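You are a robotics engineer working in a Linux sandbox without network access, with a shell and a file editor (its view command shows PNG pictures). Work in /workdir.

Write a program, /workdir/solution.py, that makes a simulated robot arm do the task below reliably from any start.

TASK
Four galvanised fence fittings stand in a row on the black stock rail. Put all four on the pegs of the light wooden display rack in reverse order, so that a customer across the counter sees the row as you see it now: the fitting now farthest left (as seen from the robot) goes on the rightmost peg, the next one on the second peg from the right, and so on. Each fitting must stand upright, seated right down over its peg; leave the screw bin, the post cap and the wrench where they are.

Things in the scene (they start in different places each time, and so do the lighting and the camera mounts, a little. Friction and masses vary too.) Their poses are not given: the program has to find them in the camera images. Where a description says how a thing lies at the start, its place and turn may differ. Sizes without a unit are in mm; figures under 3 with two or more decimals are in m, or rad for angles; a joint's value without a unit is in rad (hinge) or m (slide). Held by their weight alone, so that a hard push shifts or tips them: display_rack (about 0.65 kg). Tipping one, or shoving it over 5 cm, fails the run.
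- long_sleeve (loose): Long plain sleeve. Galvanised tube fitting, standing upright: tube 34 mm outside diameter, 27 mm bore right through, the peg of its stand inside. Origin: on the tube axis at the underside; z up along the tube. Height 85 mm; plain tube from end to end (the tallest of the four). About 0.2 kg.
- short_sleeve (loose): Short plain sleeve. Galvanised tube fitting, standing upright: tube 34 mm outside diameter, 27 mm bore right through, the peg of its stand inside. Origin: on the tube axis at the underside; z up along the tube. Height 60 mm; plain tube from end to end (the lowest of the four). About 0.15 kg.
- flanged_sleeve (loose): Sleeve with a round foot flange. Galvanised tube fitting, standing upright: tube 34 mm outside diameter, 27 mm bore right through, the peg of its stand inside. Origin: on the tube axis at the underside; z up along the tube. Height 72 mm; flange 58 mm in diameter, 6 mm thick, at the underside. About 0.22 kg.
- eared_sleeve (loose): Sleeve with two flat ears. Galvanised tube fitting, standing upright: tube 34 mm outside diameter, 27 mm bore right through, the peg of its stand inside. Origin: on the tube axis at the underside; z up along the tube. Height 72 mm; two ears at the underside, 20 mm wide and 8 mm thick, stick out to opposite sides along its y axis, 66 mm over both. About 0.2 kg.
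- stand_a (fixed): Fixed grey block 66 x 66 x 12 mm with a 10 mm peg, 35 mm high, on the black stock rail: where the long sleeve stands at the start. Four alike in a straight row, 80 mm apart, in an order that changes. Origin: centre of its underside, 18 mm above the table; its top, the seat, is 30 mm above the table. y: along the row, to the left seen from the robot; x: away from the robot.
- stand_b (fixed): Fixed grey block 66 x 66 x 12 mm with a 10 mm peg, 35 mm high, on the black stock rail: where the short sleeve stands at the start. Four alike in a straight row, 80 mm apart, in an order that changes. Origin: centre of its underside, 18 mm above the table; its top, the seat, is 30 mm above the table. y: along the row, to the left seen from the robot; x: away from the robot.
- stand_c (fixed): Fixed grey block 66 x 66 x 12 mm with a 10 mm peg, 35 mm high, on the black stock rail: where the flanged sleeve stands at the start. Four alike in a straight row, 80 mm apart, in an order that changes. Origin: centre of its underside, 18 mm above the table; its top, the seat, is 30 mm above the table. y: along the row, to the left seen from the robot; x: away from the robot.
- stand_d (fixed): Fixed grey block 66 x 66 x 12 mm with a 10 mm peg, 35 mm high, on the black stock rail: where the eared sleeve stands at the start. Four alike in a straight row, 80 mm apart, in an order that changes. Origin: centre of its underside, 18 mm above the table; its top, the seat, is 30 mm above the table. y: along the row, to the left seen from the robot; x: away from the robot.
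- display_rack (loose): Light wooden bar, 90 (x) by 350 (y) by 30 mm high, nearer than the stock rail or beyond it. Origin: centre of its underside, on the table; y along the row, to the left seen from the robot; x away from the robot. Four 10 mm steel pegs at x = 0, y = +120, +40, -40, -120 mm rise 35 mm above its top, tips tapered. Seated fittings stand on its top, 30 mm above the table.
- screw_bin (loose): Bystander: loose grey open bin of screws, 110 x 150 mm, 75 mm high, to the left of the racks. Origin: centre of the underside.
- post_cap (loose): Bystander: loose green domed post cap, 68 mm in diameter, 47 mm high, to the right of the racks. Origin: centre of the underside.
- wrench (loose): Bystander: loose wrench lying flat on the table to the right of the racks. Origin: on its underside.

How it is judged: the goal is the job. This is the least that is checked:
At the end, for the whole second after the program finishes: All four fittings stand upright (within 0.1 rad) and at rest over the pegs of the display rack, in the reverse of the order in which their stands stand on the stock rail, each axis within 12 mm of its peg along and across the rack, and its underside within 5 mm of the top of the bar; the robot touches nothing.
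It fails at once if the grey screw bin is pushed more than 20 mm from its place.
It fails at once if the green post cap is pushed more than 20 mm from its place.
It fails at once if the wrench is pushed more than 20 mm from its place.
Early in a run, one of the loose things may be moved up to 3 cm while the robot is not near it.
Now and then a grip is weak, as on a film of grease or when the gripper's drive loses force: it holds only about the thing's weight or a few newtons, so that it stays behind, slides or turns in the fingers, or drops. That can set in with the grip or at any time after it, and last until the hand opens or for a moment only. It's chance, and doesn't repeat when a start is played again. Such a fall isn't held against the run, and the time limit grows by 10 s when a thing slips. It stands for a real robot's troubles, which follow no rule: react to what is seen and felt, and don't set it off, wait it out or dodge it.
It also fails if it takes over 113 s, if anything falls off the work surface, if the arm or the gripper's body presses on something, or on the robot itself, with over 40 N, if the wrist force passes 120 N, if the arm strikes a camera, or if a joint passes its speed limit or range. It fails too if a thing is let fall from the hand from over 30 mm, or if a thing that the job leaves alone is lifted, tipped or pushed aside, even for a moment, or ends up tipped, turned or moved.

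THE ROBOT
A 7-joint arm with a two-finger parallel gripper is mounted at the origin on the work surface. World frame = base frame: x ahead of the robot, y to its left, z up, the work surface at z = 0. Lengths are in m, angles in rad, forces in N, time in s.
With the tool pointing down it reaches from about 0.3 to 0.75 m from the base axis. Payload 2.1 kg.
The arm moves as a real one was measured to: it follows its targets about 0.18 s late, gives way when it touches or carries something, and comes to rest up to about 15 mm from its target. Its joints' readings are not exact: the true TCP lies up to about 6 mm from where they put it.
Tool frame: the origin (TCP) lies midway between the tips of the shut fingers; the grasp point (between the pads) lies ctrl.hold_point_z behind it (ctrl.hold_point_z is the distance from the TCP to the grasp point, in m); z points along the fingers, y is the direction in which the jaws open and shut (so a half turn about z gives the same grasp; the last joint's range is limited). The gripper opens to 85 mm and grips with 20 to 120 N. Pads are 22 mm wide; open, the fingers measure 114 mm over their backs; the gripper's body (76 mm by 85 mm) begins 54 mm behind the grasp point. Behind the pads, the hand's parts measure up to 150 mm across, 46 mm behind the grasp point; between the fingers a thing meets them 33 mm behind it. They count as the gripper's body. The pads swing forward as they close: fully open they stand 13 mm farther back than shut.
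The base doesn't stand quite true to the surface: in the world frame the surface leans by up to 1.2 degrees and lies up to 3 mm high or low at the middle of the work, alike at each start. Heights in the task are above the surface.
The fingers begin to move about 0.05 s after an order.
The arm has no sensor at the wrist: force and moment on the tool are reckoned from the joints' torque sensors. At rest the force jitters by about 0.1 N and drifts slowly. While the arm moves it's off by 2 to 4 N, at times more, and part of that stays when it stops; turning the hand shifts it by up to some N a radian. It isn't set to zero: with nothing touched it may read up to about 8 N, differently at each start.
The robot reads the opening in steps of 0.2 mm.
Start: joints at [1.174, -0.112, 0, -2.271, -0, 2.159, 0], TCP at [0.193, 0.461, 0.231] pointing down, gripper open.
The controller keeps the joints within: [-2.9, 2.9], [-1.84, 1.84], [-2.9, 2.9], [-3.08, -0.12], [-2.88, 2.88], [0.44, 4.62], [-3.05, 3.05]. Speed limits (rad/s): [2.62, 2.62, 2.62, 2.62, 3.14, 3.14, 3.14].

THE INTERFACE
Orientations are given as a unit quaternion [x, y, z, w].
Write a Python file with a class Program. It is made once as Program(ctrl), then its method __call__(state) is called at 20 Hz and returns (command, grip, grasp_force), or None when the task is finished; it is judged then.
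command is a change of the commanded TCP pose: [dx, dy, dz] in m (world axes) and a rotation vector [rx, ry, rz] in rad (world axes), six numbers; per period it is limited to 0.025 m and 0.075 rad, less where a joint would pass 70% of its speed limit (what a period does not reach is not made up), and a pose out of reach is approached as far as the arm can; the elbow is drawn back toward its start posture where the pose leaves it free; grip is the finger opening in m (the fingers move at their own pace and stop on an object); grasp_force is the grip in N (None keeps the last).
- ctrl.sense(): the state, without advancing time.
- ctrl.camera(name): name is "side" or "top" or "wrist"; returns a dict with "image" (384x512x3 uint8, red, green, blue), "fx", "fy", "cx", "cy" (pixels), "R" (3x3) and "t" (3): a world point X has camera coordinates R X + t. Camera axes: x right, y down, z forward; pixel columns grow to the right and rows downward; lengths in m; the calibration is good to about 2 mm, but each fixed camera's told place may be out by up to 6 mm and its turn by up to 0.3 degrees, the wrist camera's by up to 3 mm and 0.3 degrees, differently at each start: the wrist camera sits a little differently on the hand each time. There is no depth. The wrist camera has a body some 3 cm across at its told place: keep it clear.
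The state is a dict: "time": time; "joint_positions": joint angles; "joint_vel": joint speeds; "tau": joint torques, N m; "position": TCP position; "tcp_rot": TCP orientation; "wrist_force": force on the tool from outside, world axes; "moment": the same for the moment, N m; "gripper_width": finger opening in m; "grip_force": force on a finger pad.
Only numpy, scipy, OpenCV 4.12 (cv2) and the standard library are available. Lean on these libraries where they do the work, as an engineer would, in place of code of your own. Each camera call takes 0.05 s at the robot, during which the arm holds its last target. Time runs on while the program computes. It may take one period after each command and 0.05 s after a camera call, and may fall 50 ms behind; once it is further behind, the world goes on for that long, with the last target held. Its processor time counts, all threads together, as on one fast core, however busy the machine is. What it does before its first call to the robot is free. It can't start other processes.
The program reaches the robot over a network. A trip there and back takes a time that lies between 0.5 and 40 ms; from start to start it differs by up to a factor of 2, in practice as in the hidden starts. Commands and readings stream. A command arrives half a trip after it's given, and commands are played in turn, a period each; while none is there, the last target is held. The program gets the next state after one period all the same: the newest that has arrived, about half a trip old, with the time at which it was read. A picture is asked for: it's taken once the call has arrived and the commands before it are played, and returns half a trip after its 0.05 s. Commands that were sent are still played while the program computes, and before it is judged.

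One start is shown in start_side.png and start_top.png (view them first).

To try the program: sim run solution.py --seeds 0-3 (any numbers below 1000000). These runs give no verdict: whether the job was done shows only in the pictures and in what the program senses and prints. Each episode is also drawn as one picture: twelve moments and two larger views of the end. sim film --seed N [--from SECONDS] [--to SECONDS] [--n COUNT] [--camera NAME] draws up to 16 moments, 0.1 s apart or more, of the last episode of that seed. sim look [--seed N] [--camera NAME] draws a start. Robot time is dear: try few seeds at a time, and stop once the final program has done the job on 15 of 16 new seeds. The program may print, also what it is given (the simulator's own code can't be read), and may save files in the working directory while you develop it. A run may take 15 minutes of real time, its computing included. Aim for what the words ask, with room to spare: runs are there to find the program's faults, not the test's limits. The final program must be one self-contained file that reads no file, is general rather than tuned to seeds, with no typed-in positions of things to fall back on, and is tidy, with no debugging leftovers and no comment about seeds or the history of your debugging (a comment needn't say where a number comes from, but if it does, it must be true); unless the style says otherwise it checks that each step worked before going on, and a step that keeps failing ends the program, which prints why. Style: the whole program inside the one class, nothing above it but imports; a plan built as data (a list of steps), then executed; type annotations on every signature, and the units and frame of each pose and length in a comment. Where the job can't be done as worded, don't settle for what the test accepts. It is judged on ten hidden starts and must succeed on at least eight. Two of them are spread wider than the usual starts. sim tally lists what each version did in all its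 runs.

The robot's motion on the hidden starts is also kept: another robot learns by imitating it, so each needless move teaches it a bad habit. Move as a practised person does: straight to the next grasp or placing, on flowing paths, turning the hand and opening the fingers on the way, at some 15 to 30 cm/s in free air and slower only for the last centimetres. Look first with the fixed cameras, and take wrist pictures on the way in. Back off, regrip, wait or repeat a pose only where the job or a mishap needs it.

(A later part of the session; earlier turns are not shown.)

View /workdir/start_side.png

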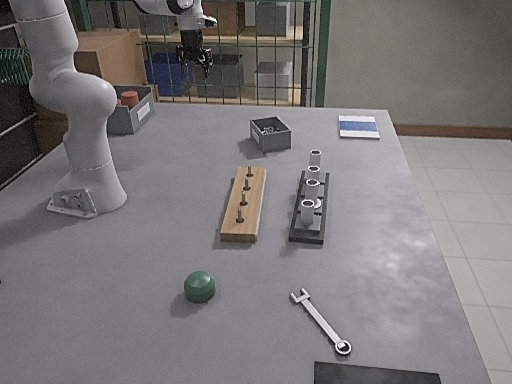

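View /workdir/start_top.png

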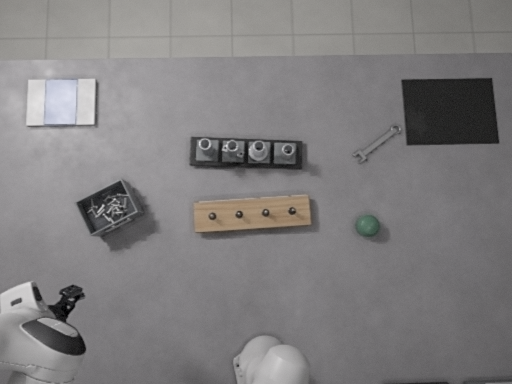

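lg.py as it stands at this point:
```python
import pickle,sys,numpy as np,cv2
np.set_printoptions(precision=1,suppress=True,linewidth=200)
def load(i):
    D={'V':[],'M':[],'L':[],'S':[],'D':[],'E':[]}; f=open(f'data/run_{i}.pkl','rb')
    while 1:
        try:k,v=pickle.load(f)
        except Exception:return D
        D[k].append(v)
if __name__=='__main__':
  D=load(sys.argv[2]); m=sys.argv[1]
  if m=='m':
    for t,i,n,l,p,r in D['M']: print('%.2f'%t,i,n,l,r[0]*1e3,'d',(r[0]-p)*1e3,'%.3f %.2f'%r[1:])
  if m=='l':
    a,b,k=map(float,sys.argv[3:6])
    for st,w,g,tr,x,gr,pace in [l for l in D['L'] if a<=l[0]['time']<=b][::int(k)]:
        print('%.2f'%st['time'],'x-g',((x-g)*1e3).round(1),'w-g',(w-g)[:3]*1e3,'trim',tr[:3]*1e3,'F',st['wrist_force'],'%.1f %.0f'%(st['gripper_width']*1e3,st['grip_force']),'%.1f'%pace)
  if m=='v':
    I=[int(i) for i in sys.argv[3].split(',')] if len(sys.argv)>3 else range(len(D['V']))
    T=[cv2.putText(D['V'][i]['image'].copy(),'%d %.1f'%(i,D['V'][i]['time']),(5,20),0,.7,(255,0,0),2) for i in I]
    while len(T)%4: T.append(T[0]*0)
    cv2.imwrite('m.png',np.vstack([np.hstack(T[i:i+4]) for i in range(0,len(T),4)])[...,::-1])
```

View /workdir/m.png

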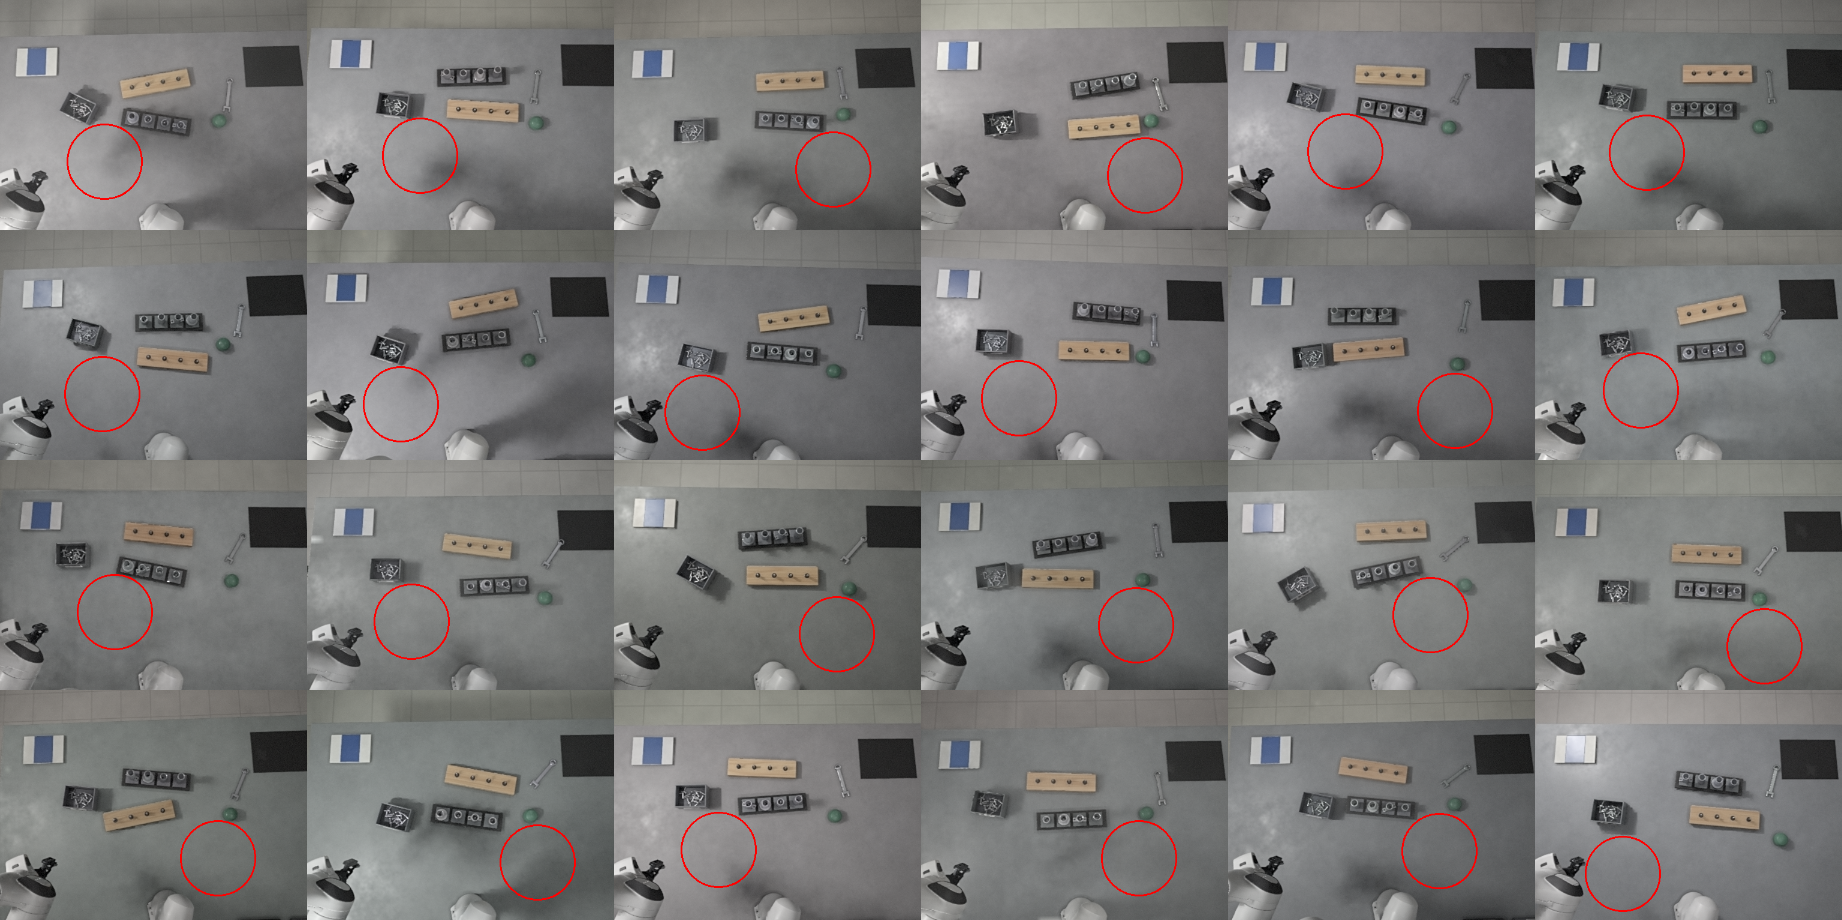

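```bash
cd /workdir; python3 lg.py l 184566 16.4 18.6 2; echo; python3 lg.py l 184566 45.5 66 5; echo;  python3 lg.py l 338678 17.6 19.2 4; python3 lg.py v 184566 10,11,12,24,26,27,28,29,32,33,54,55,56,57,60,61; sim film --seed 14 --from 45 --to 66 --n 16 --camera side
```

View /workdir/m.png

```text
16.43 x-g [ -2.2   0.3 120.1  -0.9   1.  724.6] w-g [ -0.1   0.1 106. ] trim [6.2 7.  0.4] F [ 2.   1.3 -0.9] 50.0 0 1.0
16.52 x-g [ -1.4   2.  114.6  -0.1   0.5 626.9] w-g [-0.   0.  99.7] trim [6.3 6.6 0.7] F [ 1.6  1.2 -0.8] 50.0 0 1.0
16.62 x-g [ -0.5   2.5 109.9   0.2  -0.2 528. ] w-g [ 0.   0.  92.8] trim [6.4 6.  0.8] F [ 1.6  1.8 -0.5] 50.0 0 1.0
16.73 x-g [  0.6   1.7 105.2   0.4  -0.7 428.1] w-g [ 0.   0.  84.8] trim [6.2 5.5 0.8] F [1.3 1.6 0.2] 50.0 0 1.0
16.82 x-g [  1.7   0.8  99.7   0.7  -0.8 327.9] w-g [ 0.   0.  73.5] trim [5.8 5.3 0.6] F [2.6 1.1 0. ] 50.0 0 1.0
16.93 x-g [  2.7   0.4  92.9   0.9  -0.6 227.8] w-g [ 0.   0.  56.7] trim [5.1 5.1 0.4] F [2.  1.8 0.7] 50.0 0 1.0
17.02 x-g [  3.6   0.9  83.7   1.3  -0.5 133.4] w-g [ 0.   0.  41.9] trim [4.1 4.9 0.2] F [1.3 2.  0.4] 50.0 0 1.0
17.12 x-g [ 4.2  2.  70.8  0.9 -1.  77. ] w-g [ 0.   0.  29.5] trim [3.  4.5 0.1] F [0.6 1.4 0.8] 50.0 0 1.0
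17.23 x-g [ 4.   2.  54.9 -1.7 -1.6 51.2] w-g [ 0.   0.  19.1] trim [ 1.8  3.9 -0. ] F [ 2.1  1.8 -1.5] 50.0 0 1.0
17.32 x-g [ 3.2  0.9 39.  -5.1 -2.1 39.4] w-g [ 0.   0.  10.5] trim [0.9 3.6 0. ] F [ 1.3  1.2 -1. ] 50.0 0 1.0
17.43 x-g [ 2.4 -0.3 25.5 -7.6 -2.9 34.2] w-g [0.  0.  3.3] trim [0.1 3.6 0.2] F [1.7 1.5 0.6] 50.0 0 1.0
17.52 x-g [ 1.7 -0.8 15.3 -8.5 -4.  31.7] w-g [0. 0. 0.] trim [-0.4  3.8  0.4] F [ 1.9  0.8 -0.5] 50.0 0 1.0
17.62 x-g [ 1.3 -0.2  8.  -7.9 -4.9 29.4] w-g [0. 0. 0.] trim [-0.8  3.9  0.4] F [ 1.3  1.1 -1.3] 50.0 0 1.0
17.73 x-g [ 0.8  0.7  3.3 -6.8 -4.9 26. ] w-g [0. 0. 0.] trim [-1.   3.8  0.4] F [ 0.6  2.1 -1. ] 50.0 0 1.0
17.82 x-g [ 0.7  1.2  1.7 -5.4 -4.3 21.4] w-g [0. 0. 0.] trim [-1.2  3.4  0.4] F [ 0.1  1.9 -1.2] 47.6 0 1.0
17.93 x-g [ 0.8  1.3  1.6 -3.6 -3.5 16.9] w-g [0. 0. 0.] trim [-1.4  3.1  0.4] F [ 1.6 -1.3 -1.4] 33.0 3 1.0
18.02 x-g [  363.6  -105.3     3.3   228.2    63.2 -2064.7] w-g [ 362.6 -106.6    6.1] trim [-1.7  2.7  0.1] F [-0.8  1.3  1.6] 31.2 61 1.0
18.12 x-g [  363.6  -105.3     3.3   229.5    64.3 -2066.8] w-g [ 362.6 -106.5   17.5] trim [-2.   2.4 -0.1] F [-0.1  1.1  0.9] 31.2 61 1.0
18.23 x-g [  363.8  -105.3     3.6   230.8    64.9 -2069.6] w-g [ 362.6 -106.5   37.5] trim [-2.3  2.   0.2] F [ 0.4  1.  -2.5] 32.1 21 1.0
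18.32 x-g [  365.   -105.      6.3   234.3    62.5 -2072.7] w-g [ 362.5 -106.4   63.9] trim [-2.8  1.6  0.6] F [ 0.4  1.4 -3.5] 32.4 8 1.0
18.43 x-g [  366.6  -104.1    17.3   239.4    60.2 -2075.1] w-g [ 362.5 -106.3   90.9] trim [-3.9  1.   0.9] F [ 1.8  0.6 -2. ] 32.4 4 1.0
18.52 x-g [  367.   -103.     38.7   244.2    62.2 -2075.3] w-g [ 361.9 -106.1  115.7] trim [-5.1  0.1  1. ] F [ 2.2  0.8 -2.1] 19.6 0 1.0

45.52 x-g [ -0.3   2.8 110.1   0.9  -0.  440.2] w-g [ 0.   0.  88.3] trim [-5.4  0.7 -2.7] F [0.8 0.8 0.2] 50.0 0 1.0
45.77 x-g [  0.4  -0.8  92.2   1.9  -0.3 189.6] w-g [ 0.   0.  52.9] trim [-5.6  0.6 -3.2] F [2.1 2.2 0.7] 50.0 0 1.0
46.02 x-g [-0.9  0.6 59.   0.4 -1.2 48.6] w-g [ 0.   0.  21.7] trim [-5.4  0.6 -3.5] F [ 1.5  2.3 -1. ] 50.0 0 1.0
46.27 x-g [-1.1 -1.2 23.  -6.3 -2.8 27.6] w-g [0.  0.  1.7] trim [-4.6  0.9 -3.3] F [ 1.4  1.2 -0.4] 50.0 0 1.0
46.52 x-g [-1.5 -0.6  4.1 -6.4 -4.6 22.2] w-g [0. 0. 0.] trim [-3.8  1.7 -3.2] F [ 1.3  2.4 -1.6] 50.0 0 1.0
46.77 x-g [  359.7  -104.8     4.1   295.3    81.5 -2044.8] w-g [ 361.2 -105.1    4.6] trim [-2.5  1.6 -3.2] F [-0.6  0.3 -0.5] 31.0 60 1.0
47.02 x-g [  359.7  -104.6     4.3   298.5    83.8 -2050.3] w-g [ 361.1 -105.    38.4] trim [-1.4  1.4 -3.2] F [-0.   0.7 -2.8] 31.0 60 1.0
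47.27 x-g [  361.4  -103.5    22.7   302.6    86.9 -2055.6] w-g [ 361.  -104.8  104.8] trim [-0.8  0.9 -2.3] F [ 2.2  0.3 -5.4] 31.0 60 1.0
47.52 x-g [  366.    -98.6    93.9   303.7    79.2 -2008.5] w-g [340.9 -98.9 146.7] trim [-3.7 -1.9 -1.9] F [ 2.3  1.4 -1.5] 31.0 60 1.0
47.77 x-g [  348.4   -93.1   146.6   279.3    74.2 -1859. ] w-g [291.3 -84.5 160.4] trim [-3.6 -1.9 -1.4] F [ 2.6 -0.8 -1.9] 31.0 60 1.0
48.02 x-g [  304.    -75.2   157.6   240.2    74.1 -1625.8] w-g [247.  -71.7 160.9] trim [-2.6 -1.4 -0.9] F [ 1.   1.9 -3.6] 31.0 60 1.0
48.27 x-g [  255.1   -60.9   156.7   194.3    77.6 -1376.7] w-g [205.7 -59.7 160.9] trim [-1.7 -1.3 -0.4] F [ 0.5  1.5 -2.6] 31.0 60 1.0
48.52 x-g [  213.6   -49.8   157.1   159.1    67.9 -1129. ] w-g [164.9 -47.9 160.9] trim [-1.2 -1.3 -0.1] F [ 3.6  1.3 -3.3] 31.0 60 1.0
48.77 x-g [ 171.9  -37.9  157.3  125.2   58.1 -880.9] w-g [122.3 -35.5 160.9] trim [-0.9 -1.3  0.1] F [ 1.4  1.  -2.5] 31.0 60 1.0
49.02 x-g [ 128.   -25.1  157.1   91.4   49.5 -632.9] w-g [ 74.3 -21.6 160.5] trim [-0.7 -1.2  0.2] F [ 3.   0.6 -3.1] 31.0 60 1.0
49.27 x-g [  78.4  -10.7  156.2   58.1   41.5 -385. ] w-g [ 21.3  -6.2 140.4] trim [-0.5 -1.   0.2] F [ 2.6  1.4 -3.2] 31.0 60 1.0
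49.52 x-g [  24.7    3.6  138.9   25.8   24.3 -166.8] w-g [ 0.4 -0.1 90.5] trim [-0.1 -1.1  0.1] F [ 2.5  2.2 -2.3] 31.0 60 1.0
49.86 x-g [  0.4  -1.4  84.5   1.8  11.  -10.6] w-g [ 0.   0.  40.9] trim [ 1.4 -1.6  0.1] F [ 1.9  0.3 -2.8] 31.0 60 1.0
50.11 x-g [ 2.2 -2.6 46.9 -1.1  5.3  4.9] w-g [ 0.   0.  19.1] trim [ 0.5 -0.3 -0.1] F [ 1.   0.6 -3.4] 31.0 60 1.0
50.36 x-g [-2.1 -5.2 20.6  3.6 11.1  1.6] w-g [0.  0.  5.1] trim [1.1 2.7 0.3] F [ 1.8  1.1 -4.4] 31.0 60 1.0
50.61 x-g [ 0.7 -3.   8.6  3.3  4.7 -2.1] w-g [ 0.   0.  -2.8] trim [1.5 5.8 0.5] F [ 1.8  0.3 -4.4] 31.0 60 1.0
50.86 x-g [ 0.7  0.2  0.6  2.8  4.2 -2.4] w-g [ 0.   0.  -9.8] trim [0.8 6.4 0.5] F [ 1.5  1.1 -3.4] 31.0 60 1.0
51.11 x-g [-0.2  0.2 -6.1  1.5  3.1 -1.5] w-g [  0.    0.  -16.8] trim [0.8 6.1 0.5] F [ 3.   1.8 -3.4] 31.0 60 1.0
51.36 x-g [ 11.5  -5.5  -5.2 526.8 118.3  18.3] w-g [ 8.8 -6.8 -5.3] trim [ 0.1  5.4 -0.2] F [ 2.6  1.  -0.8] 40.6 0 1.0
51.61 x-g [ 10.5  -4.1  -4.8 522.4 116.1  20.7] w-g [ 5.2 -4.  -3.1] trim [-1.7  3.9 -1.9] F [ 4.1  0.3 -0.3] 66.0 0 1.0
51.86 x-g [  4.   -8.8  -0.2 352.4  91.4  19.4] w-g [ 3.6 -2.8 -2.2] trim [-1.9  5.6 -3.1] F [3.1 0.4 0.3] 66.0 0 1.0
52.11 x-g [  1.   -4.6   3.4 119.3  35.7  10.5] w-g [0. 0. 0.] trim [-0.3  7.9 -5.8] F [ 1.8  0.6 -0. ] 66.0 0 1.0
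52.36 x-g [-5.5  5.2 -4.3 29.8 14.9  5.7] w-g [0. 0. 0.] trim [ 3.1  5.8 -5.7] F [ 0.7  0.3 -0.2] 66.0 0 1.0
52.61 x-g [ 4.4  1.7 -3.9 15.8 11.8 -8. ] w-g [ 0.  0. -7.] trim [ 3.4  3.3 -5.7] F [ 1.5  1.5 -1.4] 66.0 0 1.0
52.86 x-g [ 4.2  0.5 -5.8  4.8  6.4 -5.4] w-g [  0.   0. -14.] trim [-0.6  2.8 -5.7] F [2.8 0.2 0.7] 66.0 0 1.0
53.11 x-g [ -1.7  -0.2 -12.8   0.6   2.6  -0.3] w-g [  0.   0. -21.] trim [-0.7  2.6 -5.7] F [ 1.8  1.9 -1.2] 66.0 0 1.0
53.36 x-g [-0.8 -0.2 -7.5 -3.8 -4.2 -3.2] w-g [0. 0. 0.] trim [ 0.4  2.8 -5.7] F [ 1.3  1.6 -0.3] 66.0 0 1.0
53.61 x-g [  3.3  -0.4  -6.8  -4.1  -7.3 -10.9] w-g [0. 0. 0.] trim [-1.   3.1 -5.7] F [ 1.4  0.8 -0.6] 66.0 0 1.0
53.86 x-g [  2.3   1.5  -6.6  -3.6 -13.4  -5.6] w-g [0. 0. 0.] trim [-3.   2.6 -5.7] F [ 2.2  0.6 -1.6] 66.0 0 1.0
54.11 x-g [  2.4   4.6  -5.   -2.3 -22.1  -3.5] w-g [0. 0. 0.] trim [-4.4  0.6 -5.7] F [ 1.9  1.2 -0.8] 41.6 0 1.0
54.36 x-g [   18.2    -7.7   -95.2 -1647.   -437.4    -9.6] w-g [ 10.6  -8.7 -84.6] trim [-6.2 -2.7 -3.8] F [ 2.4  1.7 -0.7] 31.8 60 1.0
54.61 x-g [   10.5    -6.1   -93.3 -1638.   -421.4    -8.8] w-g [ -6.6   3.2 -64. ] trim [-5.9 -1.8 -1.1] F [ 3.1  0.2 -4.2] 31.8 60 1.0
54.86 x-g [   -7.9    11.3   -76.3 -1558.1  -403.2   -10.1] w-g [-11.8   6.8 -57.8] trim [-3.5 -1.1  1.2] F [ 1.1  1.2 -3.5] 31.8 60 1.0
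55.11 x-g [   -7.7    18.7   -61.8 -1341.9  -345.4   -13.3] w-g [-15.6   9.5 -53.1] trim [-2.5 -7.1  2.9] F [ 1.5  2.1 -2.7] 31.8 60 1.0
55.36 x-g [   -8.1     9.    -54.9 -1103.4  -269.5   -18.5] w-g [-16.3  10.  -47.6] trim [-7.  -9.1  3.5] F [ 2.6  0.6 -3.2] 31.8 60 1.0
55.61 x-g [ -17.9    6.8  -48.5 -862.4 -195.1  -32.6] w-g [-16.3  10.  -41.6] trim [-7.6 -7.3  4. ] F [ 2.3  0.8 -2.9] 31.8 60 1.0
55.86 x-g [ -12.9    3.5  -42.5 -631.4 -135.   -87.5] w-g [-16.1   9.8 -35.1] trim [-8.3 -4.2  3.8] F [ 2.6  2.5 -4.2] 31.8 60 1.0
56.11 x-g [ -24.2   -1.7  -36.5 -396.   -64.8  -12.2] w-g [-15.7   9.6 -26.6] trim [-6.7  3.9  4.9] F [ 2.6  0.6 -3.4] 31.8 60 1.0
56.36 x-g [ -26.3    9.5  -18.1 -140.2  -17.1   24. ] w-g [-13.3   8.2  -8. ] trim [1.5 6.9 2.9] F [ 1.8  2.6 -2.4] 31.8 60 1.0
56.61 x-g [ -5.4   8.  -10.  -43.7  -5.4  13.4] w-g [-5.   3.1  0. ] trim [1.3 6.6 1.7] F [ 3.3  1.4 -4.2] 31.8 60 1.0
56.86 x-g [ -0.7   8.8  -5.4 -28.   -8.8   4.6] w-g [0. 0. 0.] trim [-2.3  4.5  1.7] F [ 0.7  1.6 -3.3] 31.8 60 1.0
57.11 x-g [  1.2   4.9  45.7 -15.6  -7.4  -2.3] w-g [ 0.  0. 49.] trim [-3.8  1.1  2.1] F [ 1.1  2.9 -3.2] 31.8 60 1.0
57.36 x-g [ 2.1  2.5 46.1 -8.8 -7.2 -1.4] w-g [ 0.   0.  26.7] trim [-5.4 -1.   3.7] F [ 1.7  2.1 -3.6] 31.8 60 1.0
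57.61 x-g [-1.6 -2.1 36.1 -7.9  6.2 14.2] w-g [ 0.  0. 10.] trim [-5.7 -1.4  2.4] F [ 2.2  2.  -1.9] 31.8 60 1.0
57.86 x-g [-5.2 -5.6 15.  -6.8 13.5  8.9] w-g [0. 0. 0.] trim [-2.9  1.9  1.3] F [ 0.5  1.7 -3. ] 31.8 60 1.0
58.11 x-g [-3.6 -3.4  2.9 -5.6 10.   6.7] w-g [ 0.  0. -7.] trim [0.5 5.2 1.3] F [ 1.7  1.4 -2.3] 31.8 60 1.0
58.36 x-g [ -4.3  10.2 -72.3 825.5 208.7 -70.2] w-g [ -4.8   7.9 -69.2] trim [1.2 5.2 0.3] F [ 2.1  2.2 -0.8] 48.8 0 1.0
58.61 x-g [ -1.5  11.7 -70.3 831.  201.2 -73.4] w-g [ -3.2   5.4 -46.6] trim [-0.5  2.8 -0.3] F [ 1.3  2.  -1.9] 66.0 0 1.0
58.86 x-g [  8.5  11.8 -56.7 742.8 177.  -53.7] w-g [ -2.7   4.4 -38.5] trim [-5.9 -1.2  1.3] F [ 2.2  1.1 -1.3] 66.0 0 1.0
59.11 x-g [  1.2  12.1 -39.8 514.5 128.9 -24. ] w-g [ -2.2   3.6 -31.1] trim [-12.2  -6.3   2.3] F [ 2.1  1.6 -0.5] 66.0 0 1.0
59.36 x-g [ -8.5   5.9 -28.8 268.   72.1   2.4] w-g [ -1.3   2.2 -19.1] trim [-9.8 -9.8  1.1] F [ 2.7  1.6 -0.7] 66.0 0 1.0
59.61 x-g [ -8.1   4.2 -18.   66.1  14.3  15.3] w-g [-0.   0.  -0.2] trim [ -5.  -10.4   0.4] F [ 0.5  2.6 -0.8] 66.0 0 1.0
59.86 x-g [-0.8  0.1 -3.5 38.7 -6.3 -4.1] w-g [0. 0. 0.] trim [ -2.7 -11.6   0.3] F [2.6 1.9 0.2] 66.0 0 1.0
60.19 x-g [  2.7 -11.4  81.6  23.2  -6.4  -9.2] w-g [ 0.4 -4.3 59.2] trim [-4.  -9.1 -0.4] F [ 1.7  0.8 -1.2] 66.0 0 1.0
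60.52 x-g [  4.   -9.3  69.    7.9 -15.8  -9.6] w-g [ 0.1 -0.5 16.3] trim [-6.3 -3.3 -2.7] F [1.9 1.6 1.2] 66.0 0 1.0
60.77 x-g [-2.1 -5.5 22.   1.   2.8 -3.1] w-g [ 0. -0.  0.] trim [-6.7  0.1 -3.6] F [ 2.   2.  -0.8] 66.0 0 1.0
61.02 x-g [-4.7 -3.9 -0.5  1.4  7.7 -1.2] w-g [ 0. -0.  0.] trim [-3.7  3.3 -3.6] F [ 2.5  1.4 -1.1] 66.0 0 1.0
61.27 x-g [-0.5  0.4  0.4  2.2 -1.5 -1.6] w-g [ 0. -0.  0.] trim [-2.   4.2 -3.6] F [ 2.8  1.7 -0.1] 56.5 0 1.0
61.52 x-g [-290.3  351.   -37.7    1.6   -5.1  911.9] w-g [-291.2  349.3  -36.6] trim [-2.5  3.2 -3.8] F [1.8 0.5 0.6] 31.9 60 1.0
61.86 x-g [-290.7  350.5  -36.8   -0.3    0.   912.4] w-g [-291.3  349.    18.9] trim [-3.2  1.8 -3. ] F [ 1.9  1.3 -4.6] 31.9 60 1.0
62.19 x-g [-282.6  351.2   23.8  -21.4    8.3  901.9] w-g [-271.3  325.    94.1] trim [-4.   0.8 -1.8] F [ 2.8  1.5 -1.5] 31.9 60 1.0
62.44 x-g [-268.2  331.2   80.1  -13.8   -2.4  834.7] w-g [-231.5  277.3  110. ] trim [-2.4  1.5 -0.3] F [ 1.1  2.7 -2.8] 31.9 59 1.0
62.69 x-g [-229.   286.5  109.    15.8  -10.   689.2] w-g [-188.2  225.5  110. ] trim [-1.2  2.8  0.4] F [ 1.2  1.6 -2.3] 31.9 59 1.0
62.94 x-g [-186.4  233.4  109.3   22.1   -9.7  536.9] w-g [-145.   173.7  110. ] trim [-0.6  3.6  0.8] F [ 2.   2.3 -3.6] 31.9 60 1.0
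63.19 x-g [-150.6  180.2  110.2   29.3  -12.   382.8] w-g [-101.7  121.9  110. ] trim [-0.1  4.1  1. ] F [ 1.3  1.6 -3.6] 31.9 60 1.0
63.44 x-g [-110.   130.4  112.7   34.4  -15.6  231.2] w-g [-58.5  70.  110. ] trim [0.3 4.3 1.1] F [ 0.4  1.  -3.5] 31.9 60 1.0
63.69 x-g [-90.2  80.2 115.2  26.4 -16.6  48.8] w-g [-35.3  20.8 102.2] trim [0.5 4.4 1.1] F [ 0.9  2.8 -2.8] 31.9 60 1.0
64.03 x-g [-38.6  20.8 102.    9.1 -13.9 -24.8] w-g [-2.4  0.1 55.6] trim [0.9 4.3 1. ] F [-0.1  1.6 -1. ] 31.9 60 0.6
64.36 x-g [-5.6  5.5 49.1  3.9  5.2 -5.2] w-g [ 0.4  0.3 43.6] trim [2.5 2.6 1.3] F [ 3.1  0.3 -4.4] 31.9 60 0.0
64.61 x-g [-1.1  3.9 41.  -0.2  8.   0.5] w-g [ 0.   0.  41.1] trim [ 4.2 -0.2  4.6] F [ 1.6  0.7 -3.1] 31.9 60 0.7
64.86 x-g [ 2.2 -0.5 43.1  0.6  0.7 -1. ] w-g [ 0.   0.  20.2] trim [ 3.2 -0.7  4.5] F [ 1.4  1.8 -3.3] 31.9 60 1.0
65.11 x-g [ 3.9  0.6 30.1  2.1 -0.6  0.6] w-g [0.  0.  5.7] trim [ 1.  -0.7  2.5] F [ 1.1  1.1 -1.6] 31.9 60 1.0
65.36 x-g [1.9 0.9 9.2 0.4 4.8 1.4] w-g [ 0.   0.  -2.8] trim [-1.  -1.4  1.7] F [ 1.1  0.2 -3.5] 31.9 60 1.0
65.61 x-g [ 1.  -0.5 -0.   0.5  2.6  0.6] w-g [ 0.   0.  -9.8] trim [-1.9 -1.4  1.7] F [ 2.3 -0.2 -2.8] 31.9 60 1.0
65.86 x-g [ 0.6  0.  -5.1  1.3 -0.1  1. ] w-g [  0.    0.  -16.8] trim [-2.5 -1.2  1.7] F [ 1.4  0.9 -2. ] 31.9 60 1.0

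17.62 x-g [ 10.   19.1 135.2  42.9   2.1 443.4] w-g [ 0.   0.  81.3] trim [ -7.2 -15.1  -4.4] F [-0.1  5.5  1.7] 50.0 0 1.0
17.82 x-g [  2.6  15.  105.   51.   18.2 258.5] w-g [ 0.   0.  46.7] trim [ -9.9 -16.   -5.5] F [-1.9  5.6  3.8] 50.0 0 1.0
18.02 x-g [-11.5  23.8  62.9  72.4  70.8 176.4] w-g [ 0.   0.  22.5] trim [ -6.  -16.   -5.9] F [-1.3  7.7 -0.7] 50.0 0 1.0
18.22 x-g [ -0.3  -8.   45.1 -34.6  -0.5 164.9] w-g [0.  0.  5.6] trim [ -3.2 -14.7  -6.4] F [-0.5  6.3  1.5] 50.0 0 1.0
18.42 x-g [  5.3 -16.1  34.5 -57.4 -30.5 158.1] w-g [0. 0. 0.] trim [-5.4 -6.2 -7.3] F [-0.5  6.5  2.2] 50.0 0 1.0
18.62 x-g [  4.5  -7.8  25.  -35.6 -27.7 112.7] w-g [0. 0. 0.] trim [-8.1  0.2 -7.3] F [0.5 6.6 1.3] 50.0 0 1.0
18.82 x-g [  4.9   1.5  21.3  -9.  -28.3  90.4] w-g [0. 0. 0.] trim [-11.    1.   -7.3] F [-0.5  6.9  1.6] 50.0 0 1.0
19.02 x-g [  0.9   3.8  20.5  -0.3 -17.8  86.5] w-g [0. 0. 0.] trim [-12.5  -0.7  -7.3] F [0.8 5.5 1.5] 50.0 0 1.0
picture: /workdir/pics/part_0_14.png
```

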